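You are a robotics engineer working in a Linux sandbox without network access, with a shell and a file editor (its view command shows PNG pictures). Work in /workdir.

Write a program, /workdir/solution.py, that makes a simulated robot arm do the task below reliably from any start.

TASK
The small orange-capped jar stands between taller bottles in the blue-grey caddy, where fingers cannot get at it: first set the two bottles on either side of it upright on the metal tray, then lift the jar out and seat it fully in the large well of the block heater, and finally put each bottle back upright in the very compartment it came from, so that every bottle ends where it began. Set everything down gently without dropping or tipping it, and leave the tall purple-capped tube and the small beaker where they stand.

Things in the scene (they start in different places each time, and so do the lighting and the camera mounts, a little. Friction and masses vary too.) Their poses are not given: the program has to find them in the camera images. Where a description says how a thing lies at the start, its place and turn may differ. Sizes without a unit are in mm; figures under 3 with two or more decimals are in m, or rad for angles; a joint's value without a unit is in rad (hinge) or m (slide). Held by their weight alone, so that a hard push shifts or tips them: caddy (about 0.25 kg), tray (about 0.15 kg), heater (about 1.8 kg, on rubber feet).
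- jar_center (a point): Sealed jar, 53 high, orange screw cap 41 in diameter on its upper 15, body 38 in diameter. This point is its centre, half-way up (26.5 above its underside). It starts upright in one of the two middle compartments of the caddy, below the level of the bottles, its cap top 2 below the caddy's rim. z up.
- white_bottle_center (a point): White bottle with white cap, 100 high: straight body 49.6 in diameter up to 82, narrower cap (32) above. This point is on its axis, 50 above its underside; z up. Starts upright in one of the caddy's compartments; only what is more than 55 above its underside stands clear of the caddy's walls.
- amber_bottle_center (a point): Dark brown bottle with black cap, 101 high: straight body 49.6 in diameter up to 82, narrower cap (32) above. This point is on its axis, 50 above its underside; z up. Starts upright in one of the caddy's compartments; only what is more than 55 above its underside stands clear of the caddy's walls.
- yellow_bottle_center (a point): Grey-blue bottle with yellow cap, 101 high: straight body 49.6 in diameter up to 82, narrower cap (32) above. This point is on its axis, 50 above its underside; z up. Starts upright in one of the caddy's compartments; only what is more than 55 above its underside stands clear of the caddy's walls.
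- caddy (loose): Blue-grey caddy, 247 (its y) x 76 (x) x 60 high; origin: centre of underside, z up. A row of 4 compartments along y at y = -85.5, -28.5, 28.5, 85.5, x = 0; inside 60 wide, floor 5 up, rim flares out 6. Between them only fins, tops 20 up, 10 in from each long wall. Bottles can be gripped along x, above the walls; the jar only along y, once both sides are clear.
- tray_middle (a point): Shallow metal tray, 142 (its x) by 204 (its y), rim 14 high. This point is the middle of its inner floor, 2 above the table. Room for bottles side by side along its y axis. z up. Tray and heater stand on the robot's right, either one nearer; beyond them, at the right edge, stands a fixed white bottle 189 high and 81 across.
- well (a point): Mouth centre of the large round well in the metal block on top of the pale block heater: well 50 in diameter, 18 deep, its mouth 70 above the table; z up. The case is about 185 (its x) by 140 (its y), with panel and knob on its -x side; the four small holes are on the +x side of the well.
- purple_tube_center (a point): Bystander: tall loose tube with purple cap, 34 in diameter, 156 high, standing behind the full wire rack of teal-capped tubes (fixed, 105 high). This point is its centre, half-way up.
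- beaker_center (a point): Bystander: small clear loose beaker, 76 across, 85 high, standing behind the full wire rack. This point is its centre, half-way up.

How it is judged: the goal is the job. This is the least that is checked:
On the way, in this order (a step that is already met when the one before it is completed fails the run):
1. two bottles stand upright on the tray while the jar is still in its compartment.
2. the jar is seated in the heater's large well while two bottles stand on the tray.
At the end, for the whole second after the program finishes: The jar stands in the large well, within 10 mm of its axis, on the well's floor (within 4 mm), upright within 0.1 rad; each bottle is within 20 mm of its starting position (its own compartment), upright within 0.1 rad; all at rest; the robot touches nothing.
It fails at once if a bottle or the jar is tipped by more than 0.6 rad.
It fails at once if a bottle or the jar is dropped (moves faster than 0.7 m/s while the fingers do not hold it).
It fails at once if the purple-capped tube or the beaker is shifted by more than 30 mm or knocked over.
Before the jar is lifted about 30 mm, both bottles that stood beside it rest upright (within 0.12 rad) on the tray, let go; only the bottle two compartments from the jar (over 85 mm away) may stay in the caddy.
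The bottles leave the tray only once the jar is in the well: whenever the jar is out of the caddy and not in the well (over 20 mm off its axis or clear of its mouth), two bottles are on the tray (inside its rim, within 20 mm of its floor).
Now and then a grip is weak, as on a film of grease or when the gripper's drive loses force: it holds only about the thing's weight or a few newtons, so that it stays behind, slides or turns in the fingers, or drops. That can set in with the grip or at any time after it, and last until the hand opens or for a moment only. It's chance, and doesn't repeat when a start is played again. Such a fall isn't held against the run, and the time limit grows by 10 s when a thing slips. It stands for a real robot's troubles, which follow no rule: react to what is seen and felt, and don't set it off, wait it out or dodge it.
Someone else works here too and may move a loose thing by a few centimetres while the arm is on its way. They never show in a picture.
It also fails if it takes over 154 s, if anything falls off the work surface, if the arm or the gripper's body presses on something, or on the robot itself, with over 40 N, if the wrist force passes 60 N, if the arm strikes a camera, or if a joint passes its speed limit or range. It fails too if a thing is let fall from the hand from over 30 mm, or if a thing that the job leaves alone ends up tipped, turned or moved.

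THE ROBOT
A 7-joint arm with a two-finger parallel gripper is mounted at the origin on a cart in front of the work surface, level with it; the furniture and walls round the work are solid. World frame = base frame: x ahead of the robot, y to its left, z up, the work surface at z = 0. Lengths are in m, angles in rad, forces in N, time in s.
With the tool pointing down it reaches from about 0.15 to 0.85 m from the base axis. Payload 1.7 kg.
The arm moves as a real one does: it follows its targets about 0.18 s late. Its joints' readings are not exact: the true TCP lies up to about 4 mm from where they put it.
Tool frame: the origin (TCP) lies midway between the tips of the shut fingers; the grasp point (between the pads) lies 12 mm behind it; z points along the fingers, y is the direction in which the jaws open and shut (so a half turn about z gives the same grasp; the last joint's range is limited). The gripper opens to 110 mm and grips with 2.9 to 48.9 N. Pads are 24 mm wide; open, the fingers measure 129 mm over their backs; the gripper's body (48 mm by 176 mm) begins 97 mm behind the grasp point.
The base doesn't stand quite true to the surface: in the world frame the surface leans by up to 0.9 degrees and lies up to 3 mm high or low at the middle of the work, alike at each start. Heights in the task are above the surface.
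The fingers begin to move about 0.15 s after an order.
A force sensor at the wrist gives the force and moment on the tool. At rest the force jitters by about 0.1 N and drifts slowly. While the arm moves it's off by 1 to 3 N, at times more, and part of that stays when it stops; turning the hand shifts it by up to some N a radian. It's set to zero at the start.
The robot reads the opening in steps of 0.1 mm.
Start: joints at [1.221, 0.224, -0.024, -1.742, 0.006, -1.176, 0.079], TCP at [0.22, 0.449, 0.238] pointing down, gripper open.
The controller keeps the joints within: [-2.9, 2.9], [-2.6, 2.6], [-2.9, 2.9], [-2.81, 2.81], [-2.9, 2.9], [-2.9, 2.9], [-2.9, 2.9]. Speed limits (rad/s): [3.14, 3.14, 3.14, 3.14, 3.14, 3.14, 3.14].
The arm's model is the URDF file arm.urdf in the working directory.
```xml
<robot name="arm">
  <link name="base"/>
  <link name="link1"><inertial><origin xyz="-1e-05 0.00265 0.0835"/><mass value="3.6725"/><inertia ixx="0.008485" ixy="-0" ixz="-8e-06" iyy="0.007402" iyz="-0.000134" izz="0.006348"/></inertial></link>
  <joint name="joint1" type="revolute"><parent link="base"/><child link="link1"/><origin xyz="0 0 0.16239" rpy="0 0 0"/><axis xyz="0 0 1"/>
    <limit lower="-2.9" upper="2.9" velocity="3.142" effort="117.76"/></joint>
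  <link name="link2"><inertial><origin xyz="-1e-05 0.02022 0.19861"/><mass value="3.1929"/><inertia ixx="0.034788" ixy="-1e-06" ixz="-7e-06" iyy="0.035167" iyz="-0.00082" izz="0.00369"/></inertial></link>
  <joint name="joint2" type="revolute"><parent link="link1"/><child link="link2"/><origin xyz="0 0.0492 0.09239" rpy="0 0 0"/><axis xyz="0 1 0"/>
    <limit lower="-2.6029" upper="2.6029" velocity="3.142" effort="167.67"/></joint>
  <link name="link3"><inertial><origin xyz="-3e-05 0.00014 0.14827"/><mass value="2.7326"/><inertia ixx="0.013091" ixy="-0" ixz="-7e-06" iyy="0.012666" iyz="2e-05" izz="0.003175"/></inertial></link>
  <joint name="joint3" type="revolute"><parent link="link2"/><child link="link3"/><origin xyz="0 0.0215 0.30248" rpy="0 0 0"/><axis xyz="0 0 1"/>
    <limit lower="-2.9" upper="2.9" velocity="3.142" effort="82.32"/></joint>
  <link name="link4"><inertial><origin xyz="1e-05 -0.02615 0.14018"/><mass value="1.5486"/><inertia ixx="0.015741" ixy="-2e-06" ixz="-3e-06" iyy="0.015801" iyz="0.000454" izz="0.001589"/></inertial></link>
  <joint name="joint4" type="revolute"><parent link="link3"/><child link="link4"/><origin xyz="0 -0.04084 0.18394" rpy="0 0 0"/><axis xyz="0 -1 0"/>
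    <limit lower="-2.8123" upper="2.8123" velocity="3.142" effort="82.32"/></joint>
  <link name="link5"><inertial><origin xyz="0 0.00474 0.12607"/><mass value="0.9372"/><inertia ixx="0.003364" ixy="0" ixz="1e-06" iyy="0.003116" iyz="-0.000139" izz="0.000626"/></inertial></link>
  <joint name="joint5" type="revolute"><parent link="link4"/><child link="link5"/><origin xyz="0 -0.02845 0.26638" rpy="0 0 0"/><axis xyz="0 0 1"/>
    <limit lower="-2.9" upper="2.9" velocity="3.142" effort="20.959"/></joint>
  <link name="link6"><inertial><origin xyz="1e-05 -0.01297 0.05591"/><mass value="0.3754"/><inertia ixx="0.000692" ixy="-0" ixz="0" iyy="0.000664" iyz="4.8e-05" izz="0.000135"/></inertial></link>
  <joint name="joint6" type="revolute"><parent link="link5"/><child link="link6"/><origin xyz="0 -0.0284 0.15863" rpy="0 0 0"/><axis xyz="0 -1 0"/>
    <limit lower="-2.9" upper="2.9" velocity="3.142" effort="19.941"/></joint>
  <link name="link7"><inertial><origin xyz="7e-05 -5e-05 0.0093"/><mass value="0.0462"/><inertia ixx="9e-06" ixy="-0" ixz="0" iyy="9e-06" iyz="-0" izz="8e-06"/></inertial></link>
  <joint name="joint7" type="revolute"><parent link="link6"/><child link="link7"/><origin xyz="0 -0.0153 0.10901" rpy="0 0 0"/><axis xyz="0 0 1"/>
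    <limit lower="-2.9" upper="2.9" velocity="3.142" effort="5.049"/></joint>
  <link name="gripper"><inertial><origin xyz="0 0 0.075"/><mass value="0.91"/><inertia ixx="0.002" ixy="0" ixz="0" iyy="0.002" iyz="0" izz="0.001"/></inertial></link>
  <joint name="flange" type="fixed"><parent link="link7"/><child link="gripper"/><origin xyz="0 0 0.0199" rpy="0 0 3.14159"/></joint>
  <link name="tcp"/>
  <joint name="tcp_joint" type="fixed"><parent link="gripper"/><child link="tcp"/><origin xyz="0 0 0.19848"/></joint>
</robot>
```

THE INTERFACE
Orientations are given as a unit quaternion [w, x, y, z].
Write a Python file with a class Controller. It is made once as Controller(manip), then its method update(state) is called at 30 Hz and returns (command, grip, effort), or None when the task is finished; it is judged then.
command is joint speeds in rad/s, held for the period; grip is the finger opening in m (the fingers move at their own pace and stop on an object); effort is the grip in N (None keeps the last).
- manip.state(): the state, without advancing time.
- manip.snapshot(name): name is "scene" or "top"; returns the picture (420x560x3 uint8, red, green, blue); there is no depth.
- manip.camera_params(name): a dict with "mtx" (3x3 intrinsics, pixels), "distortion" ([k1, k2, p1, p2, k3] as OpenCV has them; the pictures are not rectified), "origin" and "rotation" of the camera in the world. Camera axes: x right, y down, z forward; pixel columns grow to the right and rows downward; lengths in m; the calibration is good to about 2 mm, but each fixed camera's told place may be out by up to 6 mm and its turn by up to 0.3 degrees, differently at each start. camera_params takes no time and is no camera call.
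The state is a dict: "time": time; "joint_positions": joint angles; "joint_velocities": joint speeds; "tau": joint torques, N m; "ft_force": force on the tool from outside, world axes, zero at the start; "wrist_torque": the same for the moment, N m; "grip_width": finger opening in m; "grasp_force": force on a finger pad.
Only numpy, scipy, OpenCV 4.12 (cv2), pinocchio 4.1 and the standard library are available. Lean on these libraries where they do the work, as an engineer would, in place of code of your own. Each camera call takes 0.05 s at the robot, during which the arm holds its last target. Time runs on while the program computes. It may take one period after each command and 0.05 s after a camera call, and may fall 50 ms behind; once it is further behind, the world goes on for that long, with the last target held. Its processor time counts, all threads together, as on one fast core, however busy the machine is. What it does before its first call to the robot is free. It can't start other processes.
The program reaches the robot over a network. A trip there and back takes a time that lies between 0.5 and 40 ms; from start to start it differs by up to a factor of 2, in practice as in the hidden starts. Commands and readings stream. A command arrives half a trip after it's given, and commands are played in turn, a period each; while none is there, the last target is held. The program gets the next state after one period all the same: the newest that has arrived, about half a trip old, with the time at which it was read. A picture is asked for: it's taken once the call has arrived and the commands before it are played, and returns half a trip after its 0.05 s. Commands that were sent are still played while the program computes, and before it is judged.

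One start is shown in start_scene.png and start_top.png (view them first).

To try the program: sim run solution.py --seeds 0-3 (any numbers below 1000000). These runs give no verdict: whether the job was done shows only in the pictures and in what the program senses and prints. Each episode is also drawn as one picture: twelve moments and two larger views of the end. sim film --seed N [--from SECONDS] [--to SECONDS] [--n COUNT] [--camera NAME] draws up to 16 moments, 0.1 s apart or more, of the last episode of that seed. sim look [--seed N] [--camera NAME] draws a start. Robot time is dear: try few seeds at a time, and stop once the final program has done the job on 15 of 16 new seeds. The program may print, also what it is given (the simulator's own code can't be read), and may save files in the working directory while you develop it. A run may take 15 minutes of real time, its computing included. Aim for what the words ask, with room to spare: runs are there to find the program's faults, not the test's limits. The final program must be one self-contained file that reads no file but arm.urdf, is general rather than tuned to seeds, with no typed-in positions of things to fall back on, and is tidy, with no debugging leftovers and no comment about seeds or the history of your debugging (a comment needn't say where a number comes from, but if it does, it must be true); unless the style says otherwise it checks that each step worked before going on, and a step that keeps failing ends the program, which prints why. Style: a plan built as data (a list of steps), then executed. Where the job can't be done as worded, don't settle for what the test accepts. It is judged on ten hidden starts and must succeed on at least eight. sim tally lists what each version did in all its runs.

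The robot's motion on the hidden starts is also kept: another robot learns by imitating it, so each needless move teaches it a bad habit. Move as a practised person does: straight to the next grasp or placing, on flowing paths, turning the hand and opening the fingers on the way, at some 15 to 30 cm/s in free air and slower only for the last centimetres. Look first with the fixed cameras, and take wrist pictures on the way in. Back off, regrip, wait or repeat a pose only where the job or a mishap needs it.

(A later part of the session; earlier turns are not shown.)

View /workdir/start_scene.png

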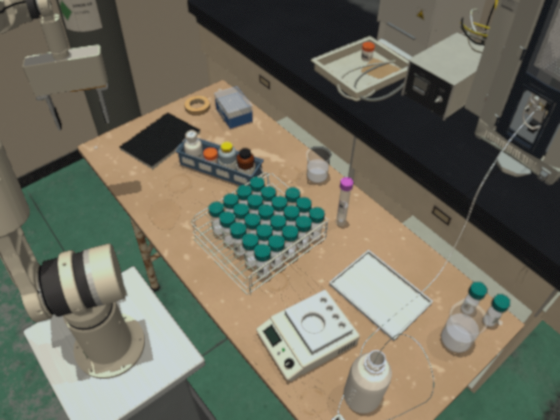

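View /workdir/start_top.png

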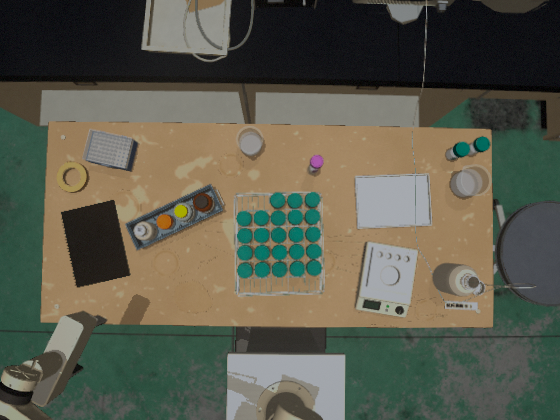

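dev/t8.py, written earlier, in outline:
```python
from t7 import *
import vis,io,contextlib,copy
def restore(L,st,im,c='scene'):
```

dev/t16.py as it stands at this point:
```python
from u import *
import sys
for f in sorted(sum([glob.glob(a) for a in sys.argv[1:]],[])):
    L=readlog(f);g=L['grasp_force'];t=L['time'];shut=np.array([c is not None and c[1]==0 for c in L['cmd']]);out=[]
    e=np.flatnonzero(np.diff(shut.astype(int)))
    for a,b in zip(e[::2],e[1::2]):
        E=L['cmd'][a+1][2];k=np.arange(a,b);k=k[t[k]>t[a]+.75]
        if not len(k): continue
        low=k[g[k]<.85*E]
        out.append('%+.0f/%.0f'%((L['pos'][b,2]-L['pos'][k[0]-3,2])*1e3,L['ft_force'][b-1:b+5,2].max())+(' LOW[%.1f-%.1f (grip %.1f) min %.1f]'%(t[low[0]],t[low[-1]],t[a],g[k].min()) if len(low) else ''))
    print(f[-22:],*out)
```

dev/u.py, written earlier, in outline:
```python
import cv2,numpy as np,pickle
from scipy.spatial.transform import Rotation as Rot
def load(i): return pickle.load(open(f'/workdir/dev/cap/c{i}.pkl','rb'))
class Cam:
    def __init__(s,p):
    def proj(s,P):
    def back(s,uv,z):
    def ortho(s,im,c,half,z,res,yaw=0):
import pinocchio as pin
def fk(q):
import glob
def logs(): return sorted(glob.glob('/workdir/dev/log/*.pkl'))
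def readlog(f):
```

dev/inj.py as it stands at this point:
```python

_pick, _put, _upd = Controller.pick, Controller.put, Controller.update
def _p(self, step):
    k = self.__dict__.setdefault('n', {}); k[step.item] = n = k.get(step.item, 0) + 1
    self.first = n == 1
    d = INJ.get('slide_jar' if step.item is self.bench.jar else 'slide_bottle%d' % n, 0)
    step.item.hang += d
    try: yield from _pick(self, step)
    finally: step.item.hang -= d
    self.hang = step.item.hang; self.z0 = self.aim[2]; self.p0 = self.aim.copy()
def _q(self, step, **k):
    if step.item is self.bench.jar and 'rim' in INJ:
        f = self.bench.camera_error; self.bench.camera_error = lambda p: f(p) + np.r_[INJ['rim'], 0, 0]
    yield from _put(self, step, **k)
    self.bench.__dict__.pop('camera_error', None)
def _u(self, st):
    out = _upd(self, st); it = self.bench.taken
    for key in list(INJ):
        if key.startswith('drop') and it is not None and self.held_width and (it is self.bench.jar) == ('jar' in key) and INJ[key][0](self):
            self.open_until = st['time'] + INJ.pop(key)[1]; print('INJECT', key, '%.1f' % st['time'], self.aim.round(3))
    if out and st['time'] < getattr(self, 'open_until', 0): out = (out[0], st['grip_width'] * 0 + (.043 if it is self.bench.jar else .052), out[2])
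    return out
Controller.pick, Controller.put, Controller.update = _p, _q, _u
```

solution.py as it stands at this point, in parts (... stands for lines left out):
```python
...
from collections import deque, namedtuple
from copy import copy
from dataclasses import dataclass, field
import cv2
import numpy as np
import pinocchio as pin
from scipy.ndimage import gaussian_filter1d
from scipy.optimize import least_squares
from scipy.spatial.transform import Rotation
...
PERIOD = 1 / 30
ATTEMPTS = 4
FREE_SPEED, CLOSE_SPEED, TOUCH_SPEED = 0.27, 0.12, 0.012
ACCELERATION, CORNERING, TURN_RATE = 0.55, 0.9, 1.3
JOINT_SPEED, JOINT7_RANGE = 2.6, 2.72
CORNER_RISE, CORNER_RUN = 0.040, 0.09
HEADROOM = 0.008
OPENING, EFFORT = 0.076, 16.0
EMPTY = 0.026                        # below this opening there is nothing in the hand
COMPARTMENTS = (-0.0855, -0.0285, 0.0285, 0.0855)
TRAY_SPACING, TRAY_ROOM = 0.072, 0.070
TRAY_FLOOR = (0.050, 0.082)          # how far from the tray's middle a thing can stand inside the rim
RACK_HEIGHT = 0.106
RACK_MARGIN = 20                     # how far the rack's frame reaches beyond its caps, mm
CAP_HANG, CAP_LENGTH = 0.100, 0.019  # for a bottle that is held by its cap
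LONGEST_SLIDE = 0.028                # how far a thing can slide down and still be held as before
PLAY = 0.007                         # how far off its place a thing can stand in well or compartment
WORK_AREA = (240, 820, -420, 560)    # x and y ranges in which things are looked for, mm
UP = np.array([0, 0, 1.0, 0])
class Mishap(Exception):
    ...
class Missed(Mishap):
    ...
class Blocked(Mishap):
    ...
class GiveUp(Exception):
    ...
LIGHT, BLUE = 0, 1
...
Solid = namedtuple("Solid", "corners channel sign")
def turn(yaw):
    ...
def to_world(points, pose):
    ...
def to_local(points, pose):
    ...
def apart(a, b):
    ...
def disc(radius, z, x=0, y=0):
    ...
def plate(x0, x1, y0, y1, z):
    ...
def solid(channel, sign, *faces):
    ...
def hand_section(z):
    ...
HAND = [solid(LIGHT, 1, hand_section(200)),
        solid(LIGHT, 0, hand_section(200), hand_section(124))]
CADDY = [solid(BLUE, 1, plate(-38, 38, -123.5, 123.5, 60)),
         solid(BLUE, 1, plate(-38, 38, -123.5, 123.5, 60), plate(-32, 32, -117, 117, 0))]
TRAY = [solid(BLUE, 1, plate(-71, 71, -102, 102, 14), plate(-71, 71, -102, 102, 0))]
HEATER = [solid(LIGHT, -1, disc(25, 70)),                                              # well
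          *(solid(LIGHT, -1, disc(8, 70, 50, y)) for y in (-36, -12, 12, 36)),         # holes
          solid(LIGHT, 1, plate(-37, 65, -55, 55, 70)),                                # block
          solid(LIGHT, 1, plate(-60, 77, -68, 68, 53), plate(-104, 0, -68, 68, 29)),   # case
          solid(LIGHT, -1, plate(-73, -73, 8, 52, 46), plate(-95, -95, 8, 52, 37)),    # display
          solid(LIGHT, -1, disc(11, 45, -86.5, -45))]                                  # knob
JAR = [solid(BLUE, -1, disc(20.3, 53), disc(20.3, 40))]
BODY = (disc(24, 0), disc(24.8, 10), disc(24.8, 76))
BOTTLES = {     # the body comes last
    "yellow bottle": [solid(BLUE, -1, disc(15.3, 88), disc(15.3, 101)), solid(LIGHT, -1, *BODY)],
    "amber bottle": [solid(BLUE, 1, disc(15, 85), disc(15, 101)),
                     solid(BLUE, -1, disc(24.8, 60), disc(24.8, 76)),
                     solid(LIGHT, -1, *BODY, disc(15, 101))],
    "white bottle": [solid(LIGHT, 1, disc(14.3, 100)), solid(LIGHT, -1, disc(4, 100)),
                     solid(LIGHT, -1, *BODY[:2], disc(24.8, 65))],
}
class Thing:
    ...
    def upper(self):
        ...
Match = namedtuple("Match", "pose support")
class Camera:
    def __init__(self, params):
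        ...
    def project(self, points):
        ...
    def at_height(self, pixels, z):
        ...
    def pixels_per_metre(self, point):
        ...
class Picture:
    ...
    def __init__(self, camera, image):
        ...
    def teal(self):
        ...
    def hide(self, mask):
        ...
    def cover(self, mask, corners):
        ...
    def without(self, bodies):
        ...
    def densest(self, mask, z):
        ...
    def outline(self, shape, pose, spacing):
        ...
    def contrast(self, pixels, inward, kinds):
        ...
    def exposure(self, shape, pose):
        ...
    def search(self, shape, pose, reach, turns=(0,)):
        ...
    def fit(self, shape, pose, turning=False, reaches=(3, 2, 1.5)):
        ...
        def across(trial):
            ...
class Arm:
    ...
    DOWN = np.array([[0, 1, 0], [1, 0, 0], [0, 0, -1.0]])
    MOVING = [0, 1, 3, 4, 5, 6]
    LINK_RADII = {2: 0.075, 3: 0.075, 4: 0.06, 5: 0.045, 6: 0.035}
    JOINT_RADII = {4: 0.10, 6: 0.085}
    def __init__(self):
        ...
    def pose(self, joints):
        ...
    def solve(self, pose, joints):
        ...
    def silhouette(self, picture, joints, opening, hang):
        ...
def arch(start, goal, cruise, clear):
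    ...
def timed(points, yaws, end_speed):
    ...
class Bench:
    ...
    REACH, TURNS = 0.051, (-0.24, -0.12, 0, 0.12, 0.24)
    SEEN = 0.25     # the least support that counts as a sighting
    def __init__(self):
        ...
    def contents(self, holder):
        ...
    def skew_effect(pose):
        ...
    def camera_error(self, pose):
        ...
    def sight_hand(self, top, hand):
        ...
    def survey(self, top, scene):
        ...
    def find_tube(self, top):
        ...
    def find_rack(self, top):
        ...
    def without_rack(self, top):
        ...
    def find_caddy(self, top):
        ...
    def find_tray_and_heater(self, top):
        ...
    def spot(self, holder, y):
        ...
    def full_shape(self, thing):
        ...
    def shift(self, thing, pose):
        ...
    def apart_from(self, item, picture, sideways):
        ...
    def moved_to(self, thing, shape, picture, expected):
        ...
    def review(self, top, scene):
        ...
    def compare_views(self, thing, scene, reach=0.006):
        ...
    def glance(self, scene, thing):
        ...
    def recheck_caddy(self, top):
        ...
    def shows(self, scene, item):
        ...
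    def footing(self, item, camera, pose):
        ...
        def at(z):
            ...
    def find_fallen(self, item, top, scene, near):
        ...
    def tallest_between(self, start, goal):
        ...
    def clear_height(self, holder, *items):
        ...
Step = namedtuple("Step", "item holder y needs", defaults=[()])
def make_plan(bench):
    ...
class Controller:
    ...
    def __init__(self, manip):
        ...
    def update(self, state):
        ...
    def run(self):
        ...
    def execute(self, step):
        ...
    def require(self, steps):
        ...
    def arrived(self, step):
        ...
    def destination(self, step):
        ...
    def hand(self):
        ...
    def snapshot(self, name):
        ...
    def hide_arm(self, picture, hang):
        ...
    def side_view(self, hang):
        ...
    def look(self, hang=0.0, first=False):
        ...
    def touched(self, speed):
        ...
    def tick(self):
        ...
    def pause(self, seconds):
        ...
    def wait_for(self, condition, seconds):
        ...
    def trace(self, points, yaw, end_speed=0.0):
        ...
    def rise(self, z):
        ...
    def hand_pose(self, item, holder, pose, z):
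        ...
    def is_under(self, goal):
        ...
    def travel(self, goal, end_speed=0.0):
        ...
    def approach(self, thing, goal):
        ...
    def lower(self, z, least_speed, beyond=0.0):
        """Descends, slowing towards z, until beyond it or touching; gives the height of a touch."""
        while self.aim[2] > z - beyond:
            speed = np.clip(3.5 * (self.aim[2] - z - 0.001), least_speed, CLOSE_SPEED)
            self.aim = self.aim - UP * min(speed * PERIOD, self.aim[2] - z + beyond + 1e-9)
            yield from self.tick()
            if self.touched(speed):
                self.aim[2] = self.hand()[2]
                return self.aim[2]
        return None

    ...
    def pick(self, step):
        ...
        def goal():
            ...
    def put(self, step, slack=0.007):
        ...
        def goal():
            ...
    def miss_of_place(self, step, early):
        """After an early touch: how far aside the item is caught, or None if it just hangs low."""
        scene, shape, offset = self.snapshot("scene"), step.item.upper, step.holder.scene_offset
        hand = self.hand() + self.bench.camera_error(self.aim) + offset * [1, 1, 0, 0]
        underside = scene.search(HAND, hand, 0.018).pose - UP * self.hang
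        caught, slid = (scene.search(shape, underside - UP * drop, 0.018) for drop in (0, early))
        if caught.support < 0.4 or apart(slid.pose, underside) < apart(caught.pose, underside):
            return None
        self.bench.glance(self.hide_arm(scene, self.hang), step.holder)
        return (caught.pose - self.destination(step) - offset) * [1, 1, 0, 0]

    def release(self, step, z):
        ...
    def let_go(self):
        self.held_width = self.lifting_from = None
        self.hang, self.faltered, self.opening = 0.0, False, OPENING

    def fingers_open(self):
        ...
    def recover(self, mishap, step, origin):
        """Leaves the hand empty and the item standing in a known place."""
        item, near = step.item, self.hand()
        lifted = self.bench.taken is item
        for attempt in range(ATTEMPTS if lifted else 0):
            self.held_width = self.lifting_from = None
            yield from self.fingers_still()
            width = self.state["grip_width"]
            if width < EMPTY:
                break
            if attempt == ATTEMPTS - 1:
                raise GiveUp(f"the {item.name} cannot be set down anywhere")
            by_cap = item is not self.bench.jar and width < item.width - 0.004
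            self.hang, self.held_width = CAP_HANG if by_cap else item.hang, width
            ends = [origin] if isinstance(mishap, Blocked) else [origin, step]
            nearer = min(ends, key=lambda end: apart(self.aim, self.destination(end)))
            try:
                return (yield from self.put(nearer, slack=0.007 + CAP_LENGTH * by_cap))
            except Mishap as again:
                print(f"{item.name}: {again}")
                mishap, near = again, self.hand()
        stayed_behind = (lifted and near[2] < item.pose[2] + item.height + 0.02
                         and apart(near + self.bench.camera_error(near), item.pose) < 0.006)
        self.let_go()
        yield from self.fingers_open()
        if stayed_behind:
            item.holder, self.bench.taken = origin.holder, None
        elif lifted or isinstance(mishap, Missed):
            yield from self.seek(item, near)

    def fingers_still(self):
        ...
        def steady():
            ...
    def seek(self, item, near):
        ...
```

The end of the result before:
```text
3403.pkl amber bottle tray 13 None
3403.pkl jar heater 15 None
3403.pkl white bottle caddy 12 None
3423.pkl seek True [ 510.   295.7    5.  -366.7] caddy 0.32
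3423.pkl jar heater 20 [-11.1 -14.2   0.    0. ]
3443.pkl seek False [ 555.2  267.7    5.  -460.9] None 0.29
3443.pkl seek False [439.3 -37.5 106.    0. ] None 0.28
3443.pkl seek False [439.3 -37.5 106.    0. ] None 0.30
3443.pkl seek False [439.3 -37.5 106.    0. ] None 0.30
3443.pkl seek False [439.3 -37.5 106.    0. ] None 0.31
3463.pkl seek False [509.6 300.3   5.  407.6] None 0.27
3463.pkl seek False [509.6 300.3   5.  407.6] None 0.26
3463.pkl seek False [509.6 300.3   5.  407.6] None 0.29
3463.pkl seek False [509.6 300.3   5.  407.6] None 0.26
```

```bash
cd /workdir/dev; cat > t20.py <<'E'
from t8 import *
L=readlog(logs()[1]);ims=[]
for c,i,st,im in L['pics']:
    if 21.9<st['time']<37.5:
        C,b,T=restore(L,st,im,c);C.state=st;pic=C.snapshot(c);h=C.hand()
        print('%.1f'%st['time'],c,st['stack'][1:4],h*1e3,b.camera_error(h)[:2]*1e3,b.jar.pose*1e3,b.heater.pose*1e3)
        p=b.heater.pose+[0,0,.08,0] if st['time']>31 else np.array([.505,.28,.06,0]);u,v=pic.camera.project(p[:3])[0]
        ims.append(cv2.resize(cv2.getRectSubPix(im,(70,70),(u,v)),None,fx=5,fy=5,interpolation=cv2.INTER_CUBIC)[...,::-1])
vis.montage(ims,5,'dev/z.png')
E
python3 t20.py
```

View /workdir/dev/z.png

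```text
22.1 scene ['snapshot', 'side_view', 'look'] [ 501.3  267.8   31.8 1204.2] [2.  7.2] [ 503.   274.9    5.  -366.7] [ 641.3 -275.7    0.  -121. ]
22.2 top ['snapshot', 'look', 'pick'] [ 501.3  267.9   31.7 1204.3] [2.  7.2] [ 503.   274.9    5.  -366.7] [ 641.3 -275.7    0.  -121. ]
26.2 scene ['snapshot', 'side_view', 'look'] [ 326.4  162.8  231.1 1199.8] [2.1 6.8] [ 503.   274.9    5.  -366.7] [ 641.3 -275.7    0.  -121. ]
26.3 top ['snapshot', 'look', 'seek'] [ 326.3  162.7  230.8 1199.9] [2.1 6.8] [ 503.   274.9    5.  -366.7] [ 641.3 -275.7    0.  -121. ]
27.8 scene ['snapshot', 'side_view', 'approach'] [ 494.7  277.3  131.2 1205.9] [2.  7.2] [ 510.2  295.6    5.  -366.7] [ 641.3 -275.7    0.  -121. ]
29.1 scene ['snapshot', 'side_view', 'look'] [ 501.4  281.5   31.8 1204.3] [2.  7.2] [ 510.2  295.6    5.  -366.7] [ 641.3 -275.7    0.  -121. ]
29.2 top ['snapshot', 'look', 'pick'] [ 501.5  281.6   31.7 1204.3] [2.  7.2] [ 510.2  295.6    5.  -366.7] [ 641.3 -275.7    0.  -121. ]
32.9 scene ['snapshot', 'side_view', 'approach'] [ 623.8 -295.9  146.7  -12.6] [3.6 7.1] [ 510.2  295.6    5.  -366.7] [ 641.3 -275.7    0.  -121. ]
33.5 scene ['snapshot', 'side_view', 'miss_of_place'] [ 625.5 -298.    97.6  -12.6] [3.6 7.1] [ 510.2  295.6    5.  -366.7] [ 641.3 -275.7    0.  -121. ]
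33.8 scene ['snapshot', 'side_view', 'look'] [ 626.6 -298.9   97.6  -12.9] [3.6 7.1] [ 510.2  295.6    5.  -366.7] [ 641.3 -275.7    0.  -121. ]
33.9 top ['snapshot', 'look', 'release'] [ 624.5 -298.1   97.1  -13.2] [3.6 7.1] [ 510.2  295.6    5.  -366.7] [ 641.3 -275.7    0.  -121. ]
35.5 scene ['snapshot', 'side_view', 'approach'] [ 423.3 -220.6  130.3  -13.8] [3.2 6.8] [ 641.3 -275.7   52.   -12.4] [ 641.3 -275.7    0.  -121. ]
36.5 scene ['snapshot', 'side_view', 'look'] [ 415.2 -217.8   67.5  -12.1] [3.2 6.8] [ 641.3 -275.7   52.   -12.4] [ 641.3 -275.7    0.  -121. ]
36.6 top ['snapshot', 'look', 'pick'] [ 415.2 -217.9   67.4  -12.3] [3.2 6.8] [ 641.3 -275.7   52.   -12.4] [ 641.3 -275.7    0.  -121. ]
```

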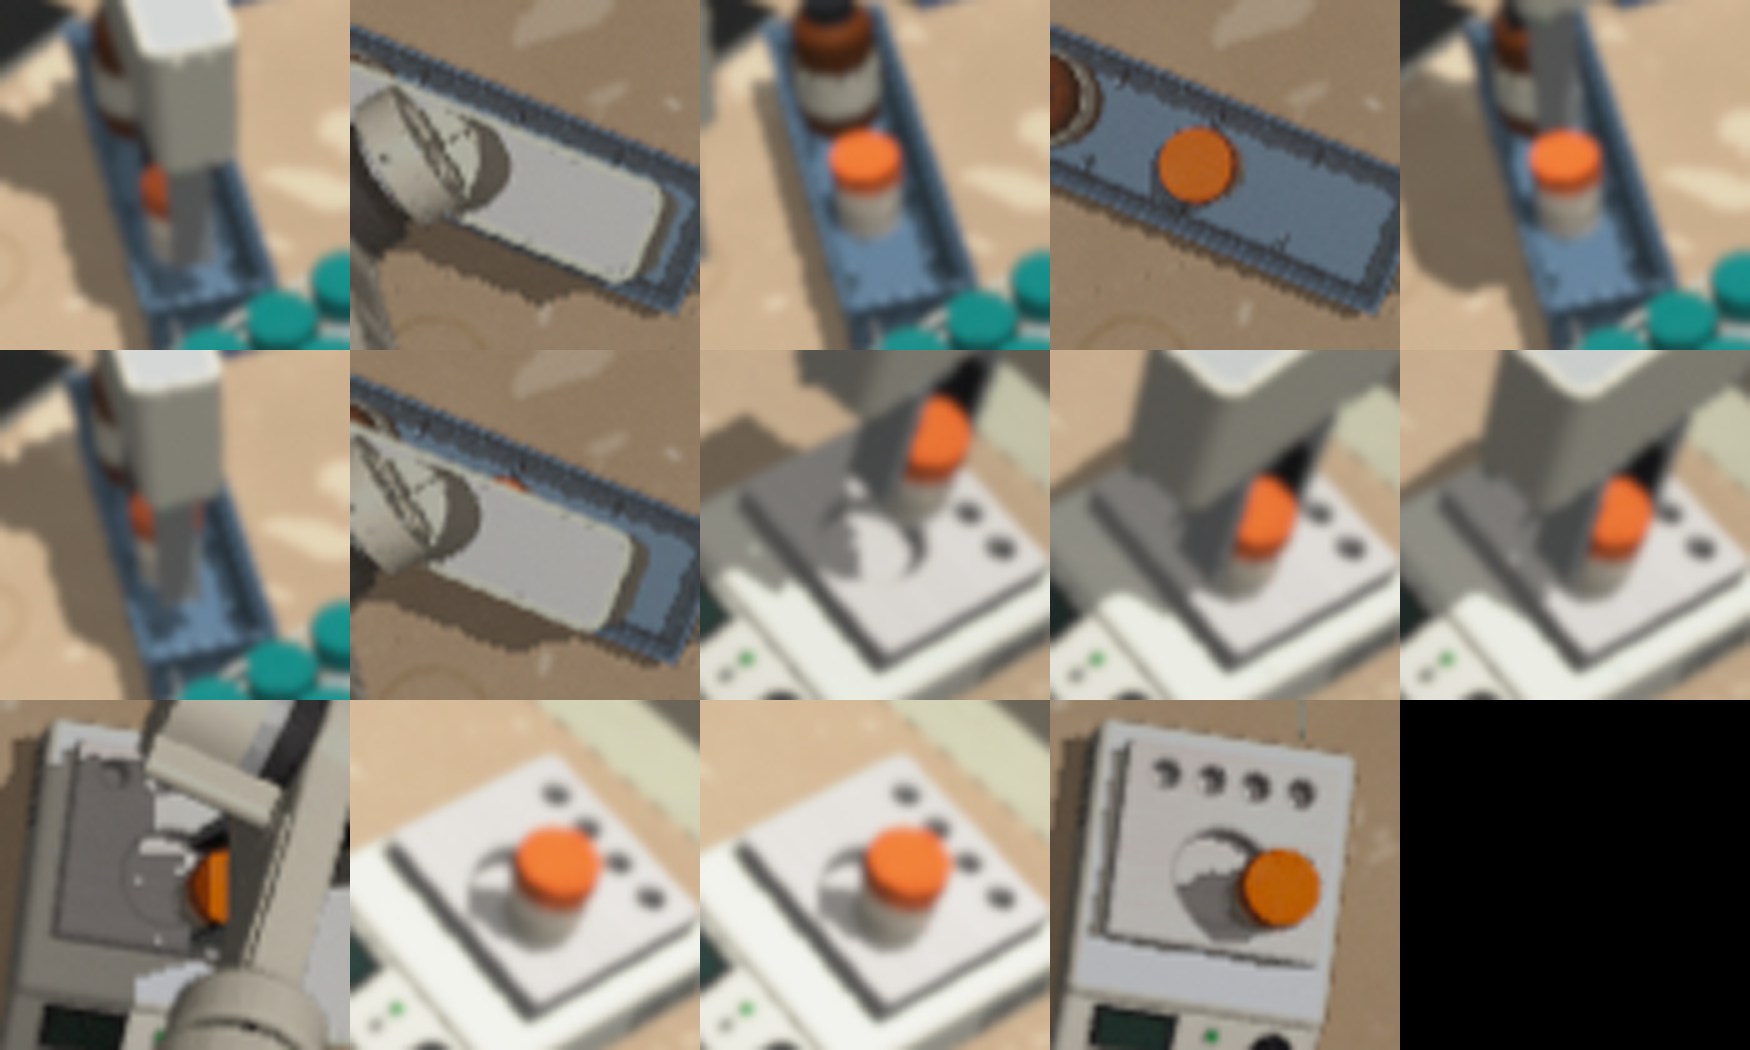

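```bash
cd /workdir/dev; mkdir -p set5; mv log/* set5; python3 - <<'E'
s=open('inj.py').read()
s=s.replace("""    yield from _put(self, step, **k)
    self.bench.__dict__.pop('camera_error', None)""","""    if step.item is self.bench.jar and 'heater' in INJ: self.bench.heater.pose = self.bench.heater.pose + INJ.pop('heater')
    if step.holder is self.bench.caddy and 'caddy' in INJ:
        f = self.bench.camera_error; e = np.r_[INJ.pop('caddy'), 0, 0]; self.bench.camera_error = lambda p: f(p) + e
    try: yield from _put(self, step, **k)
    finally: self.bench.__dict__.pop('camera_error', None)""")
open('inj.py','w').write(s)
E
mk(){ cat inj.py > inj_$1.py; echo "INJ = $2" >> inj_$1.py; }
mk a "{'rim':[.007,.007],'heater':[.02,-.02,0,.05],'drop_b':(lambda s:True,.12),'caddy':[0.,.011]}"
mk b "{'drop_jar':(lambda s:s.aim[1]<-.1 and s.aim[2]<.135,.2),'drop_b':(lambda s:s.aim[2]>.11,.07)}"
mk c "{'drop_jar':(lambda s:s.aim[2]>.09,.045),'drop_b':(lambda s:s.aim[1]<-.1 and s.aim[2]<.10,.2)}"
cd ..; for p in a:21 b:24 c:26; do n=${p%:*}; cat solution.py dev/inj_$n.py dev/rec_tail.py > dev/rec_$n.py; sim run dev/rec_$n.py --seeds ${p#*:}; done; cd dev; python3 t16.py 'log/*'; cd ..;  python3 -c "
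import cv2,numpy as np,glob,os
cv2.imwrite('dev/z.png',np.vstack([cv2.imread(f)[675:] for f in sorted(glob.glob('pics/film*'),key=os.path.getmtime)[-3:]]))"
```

View /workdir/dev/z.png

```text
seed 21: ran (32.87 s, 1.08 s of it while the program computed)
  peaks (forces smoothed over 0.04 s; joint_speed as a share of its limit): {'wrist_N': 13.97, 'joint_speed': 0.28}
  printed:
    log /workdir/dev/log/1799222336_3630.pkl
    INJECT drop_b 3.7 [ 0.481  0.215  0.069 -0.367]
    the heater has been moved by 29 mm
    stopped: the jar is not standing in its place in the heater
seed 21 drawn, picture: /workdir/pics/film_99_21.png
1 run
seed 24: ran (42.98 s, 2.27 s of it while the program computed)
  peaks (forces smoothed over 0.04 s; joint_speed as a share of its limit): {'wrist_N': 43.65, 'joint_speed': 0.3}; upsets: ['tray was moved 35 mm at 13.6 s']
  printed:
    log /workdir/dev/log/1799222395_3652.pkl
    INJECT drop_b 4.2 [ 0.519  0.205  0.114 -0.392]
    yellow bottle: it is slipping out of the fingers
    the tray has been moved by 35 mm
    INJECT drop_jar 34.9 [ 0.6   -0.303  0.13   0.09 ]
    jar: it is slipping out of the fingers
    stopped: the jar fell and is not to be seen standing upright
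seed 24 drawn, picture: /workdir/pics/film_100_24.png
1 run
seed 26: stopped at 8.06 s: the force at the wrist passed 60 N (8.06 s, 0.53 s of it while the program computed)
  peaks (forces smoothed over 0.04 s; joint_speed as a share of its limit): {'wrist_N': 60.2, 'joint_speed': 0.36}
  printed:
    log /workdir/dev/log/1799222486_3672.pkl
    INJECT drop_b 7.5 [ 0.354 -0.295  0.099 -0.139]
seed 26 drawn, picture: /workdir/pics/film_101_26.png
1 run
og/1799222336_3630.pkl -63/11 -2/14 +70/7 LOW[23.8-23.8 (grip 23.0) min 8.1]
og/1799222395_3652.pkl +6/-1 -2/13 -3/20 +156/-0
og/1799222486_3672.pkl +73/-1
```

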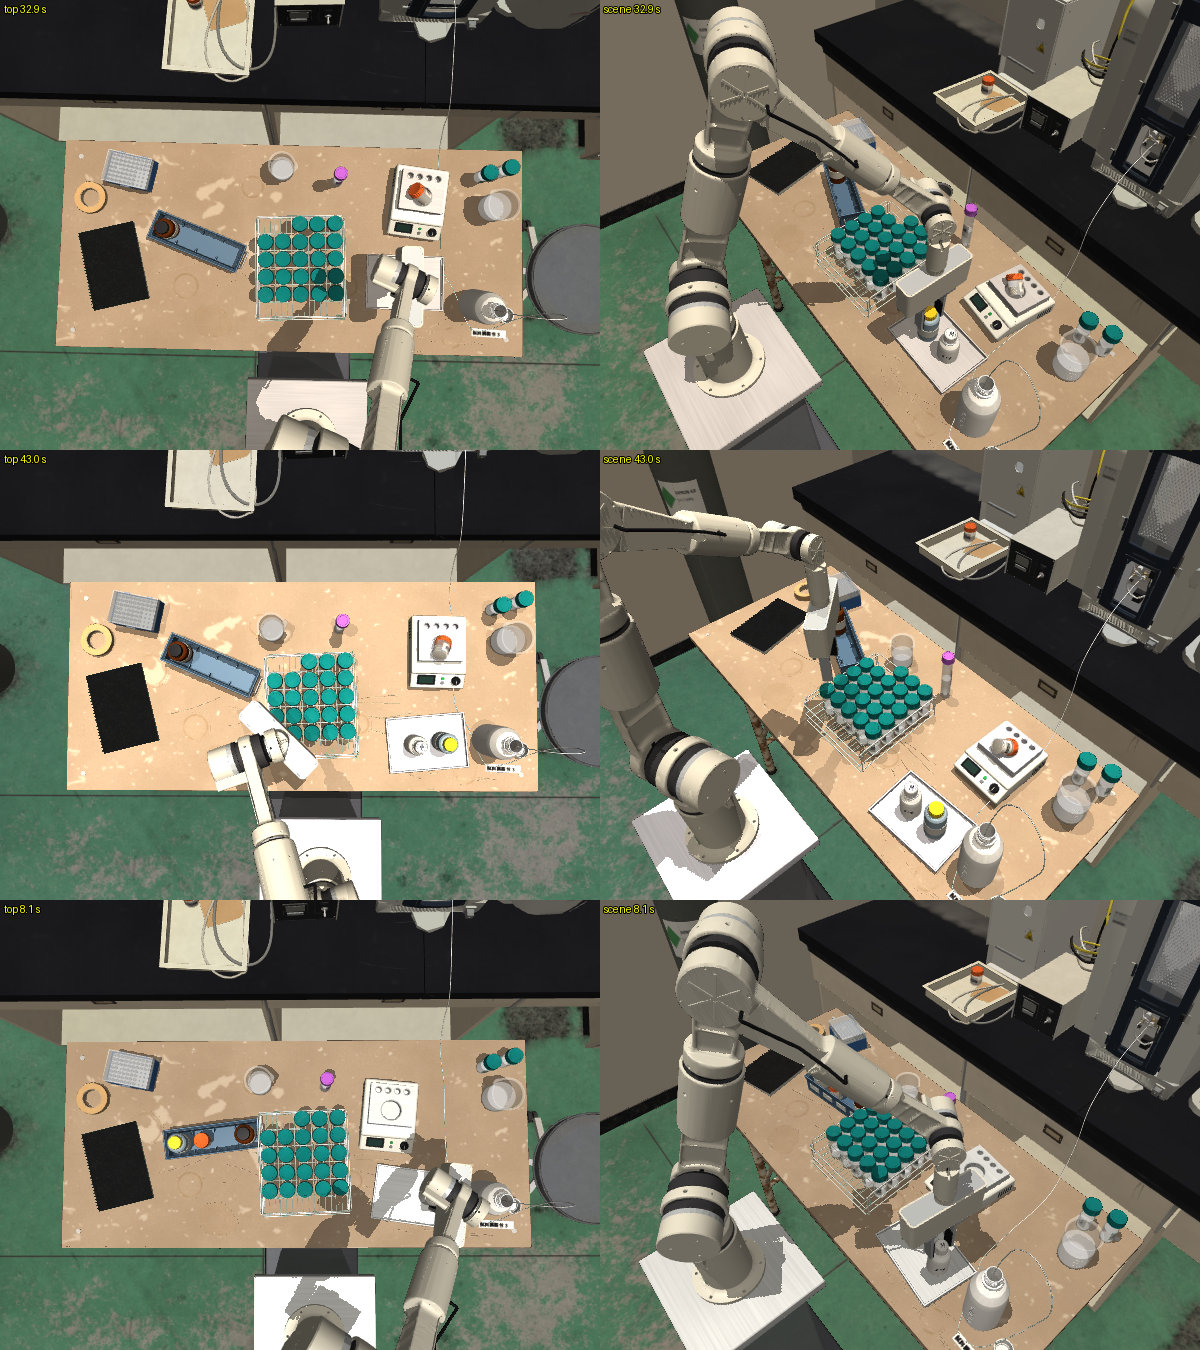

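```bash
cd /workdir/dev; python3 - <<'E'
from u import *
np.set_printoptions(precision=1,suppress=True,linewidth=200)
for i,a,b in((2,7.3,8.1),(1,4.1,6.6)):
    L=readlog(logs()[i])
    for k in np.flatnonzero((L['time']>a)&(L['time']<b))[::1 if i==2 else 2]: print('%.2f z %.1f aim %.1f w %.1f g %.1f'%(L['time'][k],L['pos'][k,2]*1e3,L['aim'][k,2]*1e3,L['grip_width'][k]*1e3,L['grasp_force'][k]),L['ft_force'][k])
E
cat > t21.py <<'E'
from t8 import *
L=readlog(logs()[0]);ims=[]
for c,i,st,im in L['pics']:
    if 'miss_of_place' in st['stack']:
        C,b,T=restore(L,st,im);C.state=st;C.aim=L['aim'][i];sc=C.snapshot('scene');early=C.hand()[2]-.078
        hand=C.hand()+b.camera_error(C.aim)+[.007,.007,0,0]+b.heater.scene_offset*[1,1,0,0];H=sc.search(HAND,hand,.018);u=H.pose-UP*.026
        M=[sc.search(JAR,u-UP*d,.018) for d in(0,early)];print(early,(H.pose-hand)*1e3,H.support,[((m.pose-u)*1e3,m.support) for m in M])
        ims.append(show(sc,im,[(HAND,H.pose),(JAR,M[0].pose)],(130,150),6))
vis.montage(ims,1,'dev/z.png')
E
python3 t21.py
```

View /workdir/dev/z.png

```text
7.33 z 147.3 aim 107.0 w 49.2 g 16.0 [-0.1 -0.3 -1. ]
7.37 z 141.9 aim 103.0 w 49.2 g 16.0 [-0.3  0.3 -0.8]
7.49 z 122.4 aim 99.0 w 49.2 g 16.0 [ 0.1 -0.3 -1.7]
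7.53 z 118.3 aim 95.1 w 49.2 g 16.0 [ 0.2  0.  -1.5]
7.56 z 115.1 aim 91.7 w 49.2 g 16.0 [-0.5  0.1 -1.5]
7.59 z 112.5 aim 88.7 w 49.2 g 16.0 [ 0.1  0.4 -1.6]
7.62 z 110.0 aim 86.1 w 49.2 g 16.0 [-0.2 -0.2 -0.4]
7.66 z 107.4 aim 83.7 w 49.2 g 16.0 [-0.1  0.3 -0.9]
7.69 z 104.4 aim 81.7 w 49.4 g 3.9 [ 0.1  0.6 -0.3]
7.72 z 101.2 aim 79.8 w 50.8 g 0.0 [ 0.2  0.6 -0.3]
7.76 z 97.9 aim 78.2 w 51.4 g 0.0 [ 0.   0.5 -0.6]
7.79 z 94.7 aim 76.8 w 51.7 g 0.0 [ 0.5  0.3 -0.3]
7.83 z 91.7 aim 75.5 w 51.8 g 0.0 [ 0.4  0.6 -0.8]
7.86 z 88.9 aim 74.4 w 51.9 g 0.6 [0.3 1.  0.3]
7.89 z 86.6 aim 86.6 w 51.7 g 18.6 [-1.   6.6 32.5]
8.02 z 85.8 aim 86.6 w 42.5 g 33.7 [-1.7  7.8 61.4]
4.11 z 70.4 aim 98.0 w 49.2 g 16.0 [-0.9 -0.1 -1.7]
4.17 z 74.9 aim 109.0 w 49.2 g 16.0 [-0.9 -0.3 -1.6]
4.24 z 82.3 aim 119.9 w 49.2 g 16.0 [ 0.2  0.7 -1.3]
4.31 z 91.9 aim 130.8 w 49.2 g 16.0 [-0.8  0.  -1.5]
4.38 z 102.4 aim 141.7 w 49.2 g 16.0 [-0.4  0.6 -0.6]
4.44 z 113.1 aim 152.6 w 50.8 g 0.0 [ 0.3 -0.1 -0.2]
4.51 z 124.0 aim 163.5 w 51.5 g 0.0 [ 0.   0.2 -0.1]
4.58 z 135.0 aim 174.5 w 45.4 g 0.0 [-0.5 -0.2 -0.1]
4.64 z 145.8 aim 174.5 w 35.8 g 0.0 [-0.9  0.8  0.2]
4.71 z 156.7 aim 174.5 w 25.3 g 0.0 [-0.5  0.5 -0.1]
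4.78 z 166.0 aim 174.5 w 14.7 g 0.0 [-0.3 -0.2  1.1]
4.84 z 171.3 aim 174.5 w 4.7 g 0.0 [ 0.  -0.2  0.9]
4.91 z 173.3 aim 174.5 w 1.6 g 0.0 [-0.4  0.2 -0.1]
4.97 z 173.7 aim 174.5 w 7.9 g 0.0 [-0.2  0.1  0.3]
5.04 z 173.9 aim 174.5 w 17.5 g 0.0 [-0.4  0.2  0.3]
5.11 z 174.1 aim 174.5 w 28.0 g 0.0 [-0.4  0.3 -0. ]
5.17 z 174.2 aim 174.5 w 38.7 g 0.0 [-0.4  0.4 -0.1]
5.24 z 174.3 aim 174.5 w 49.4 g 0.0 [-0.5  0.4 -0.1]
5.31 z 174.4 aim 174.5 w 60.2 g 0.0 [-0.3  0.4 -0.1]
5.38 z 174.6 aim 176.0 w 70.5 g 0.0 [-0.3  0.1 -0. ]
5.44 z 174.6 aim 179.4 w 74.7 g 0.0 [-0.3  0.3 -0.2]
5.51 z 175.0 aim 185.3 w 75.7 g 0.0 [-0.5  0.3 -0.5]
5.58 z 176.0 aim 193.4 w 75.9 g 0.0 [-0.1  0.1 -0.8]
5.64 z 178.6 aim 202.6 w 76.0 g 0.0 [-0.2  0.  -0.4]
5.71 z 183.1 aim 211.3 w 76.0 g 0.0 [ 0.2 -0.2 -0.3]
5.78 z 189.7 aim 218.2 w 76.0 g 0.0 [ 0.4 -0.5 -0.1]
5.84 z 197.7 aim 222.8 w 76.0 g 0.0 [ 0.3  0.3 -0.8]
5.91 z 206.6 aim 225.2 w 76.0 g 0.0 [0.3 0.1 0.7]
5.97 z 214.3 aim 226.0 w 76.0 g 0.0 [ 0.  -0.8  1. ]
6.04 z 220.1 aim 226.0 w 76.0 g 0.0 [0.5 0.  0.6]
6.11 z 224.1 aim 226.0 w 76.0 g 0.0 [ 0.4 -0.6  0.1]
6.17 z 226.3 aim 226.0 w 76.0 g 0.0 [-1.7 -1.4 -0.8]
6.24 z 227.5 aim 226.0 w 76.0 g 0.0 [-1.2 -0.4  0.7]
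6.31 z 228.0 aim 226.0 w 76.0 g 0.0 [-0.1 -0.1 -0.6]
6.38 z 228.2 aim 226.0 w 76.0 g 0.0 [-0.6 -0.9 -0.3]
6.44 z 228.2 aim 226.0 w 76.0 g 0.0 [ 0.1 -0.9 -0. ]
6.51 z 228.2 aim 226.0 w 76.0 g 0.0 [-0.7 -0.   0.4]
6.58 z 228.2 aim 226.0 w 76.0 g 0.0 [ 1.3 -0.2 -0.4]
0.022759651072410694 [-3.6 -6.5  0.   0. ] 0.5116403041741787 [(array([-1.9,  1.5,  0. ,  0. ]), np.float64(0.39137560980660574)), (array([ 14.1,   9.5, -22.8,   0. ]), np.float64(0.40538752520525895))]
```

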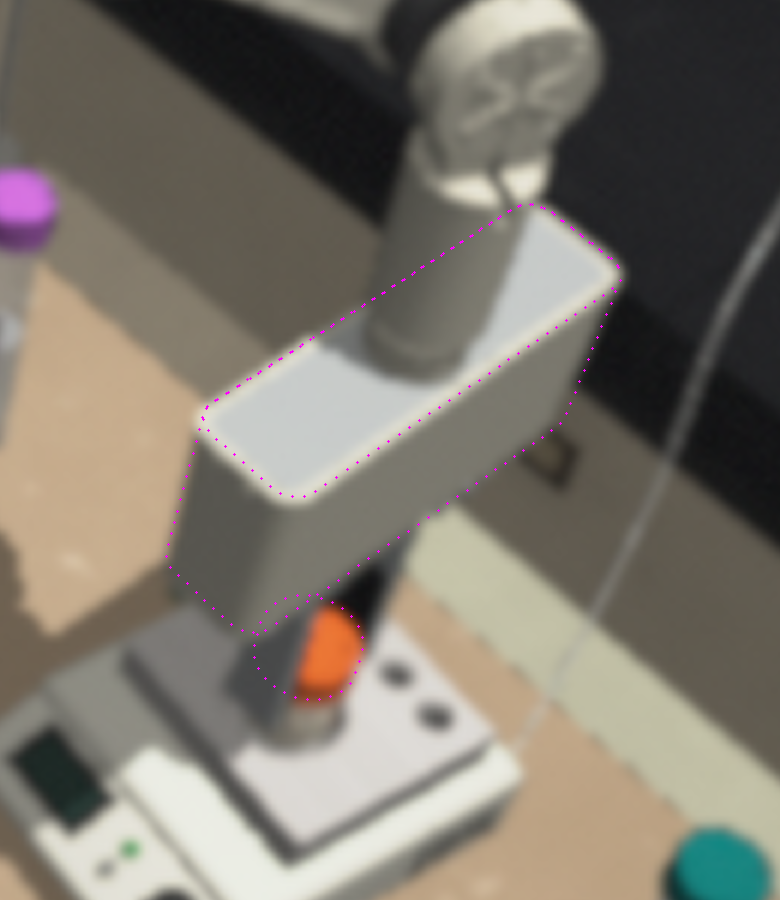

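```bash
cd /workdir; python3 - <<'E'
s=open('solution.py').read()
def rep(a,b):
    global s
    assert s.count(a)==1,(s.count(a),a); s=s.replace(a,b)
rep("""                self.aim[2] = self.hand()[2]
                return self.aim[2]
""","""                yield from self.halt()
                return self.aim[2]
""")
rep('''    def rise(''','''    def halt(self):
        """Stops a descent where the hand is, not at the target that runs ahead of it."""
        self.aim = self.aim + UP * max(self.hand()[2] - self.aim[2], 0)
        yield

    def rise(''')
rep("""            self.held_width = self.lifting_from = None
            yield from self.fingers_still()
""","""            self.held_width = self.lifting_from = None
            yield from self.halt()
            yield from self.fingers_still()
""")
rep("caught.support < 0.4 or","caught.support < Bench.SEEN or")
open('solution.py','w').write(s)
E
cd dev; mv log/* set5; mk(){ cat inj.py > inj_$1.py; echo "INJ = $2" >> inj_$1.py; }
mk a "{'rim':[.007,.007],'caddy':[0.,.011]}"
mk b "{'slide_jar':.019,'drop_b':(lambda s:s.aim[1]<-.1 and s.aim[2]<.10,.2)}"
cd ..; for p in a:21 b:26; do n=${p%:*}; cat solution.py dev/inj_$n.py dev/rec_tail.py > dev/rec_$n.py; sim run dev/rec_$n.py --seeds ${p#*:}; done; cd dev; python3 t16.py 'log/*'; cd ..;  python3 -c "
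import cv2,numpy as np,glob,os
cv2.imwrite('dev/z.png',np.vstack([cv2.imread(f)[675:] for f in sorted(glob.glob('pics/film*'),key=os.path.getmtime)[-2:]]))"
```

View /workdir/dev/z.png

```text
seed 21: ran (51.85 s, 1.34 s of it while the program computed)
  peaks (forces smoothed over 0.04 s; joint_speed as a share of its limit): {'wrist_N': 17.59, 'joint_speed': 0.28}
  printed:
    log /workdir/dev/log/1799222550_3759.pkl
    jar: it is caught 4 mm aside of its place
    yellow bottle: it is caught 7 mm aside of its place
    done
seed 21 drawn, picture: /workdir/pics/film_102_21.png
1 run
seed 26: ran (47.98 s, 1.38 s of it while the program computed)
  peaks (forces smoothed over 0.04 s; joint_speed as a share of its limit): {'wrist_N': 40.64, 'joint_speed': 0.49}
  printed:
    log /workdir/dev/log/1799222629_3779.pkl
    INJECT drop_b 7.5 [ 0.354 -0.295  0.099 -0.139]
    done
seed 26 drawn, picture: /workdir/pics/film_103_26.png
1 run
og/1799222550_3759.pkl -2/12 -2/16 +48/5 +2/8 +2/11
og/1799222629_3779.pkl +73/-1 -2/18 +48/20 +2/9 +2/11
```

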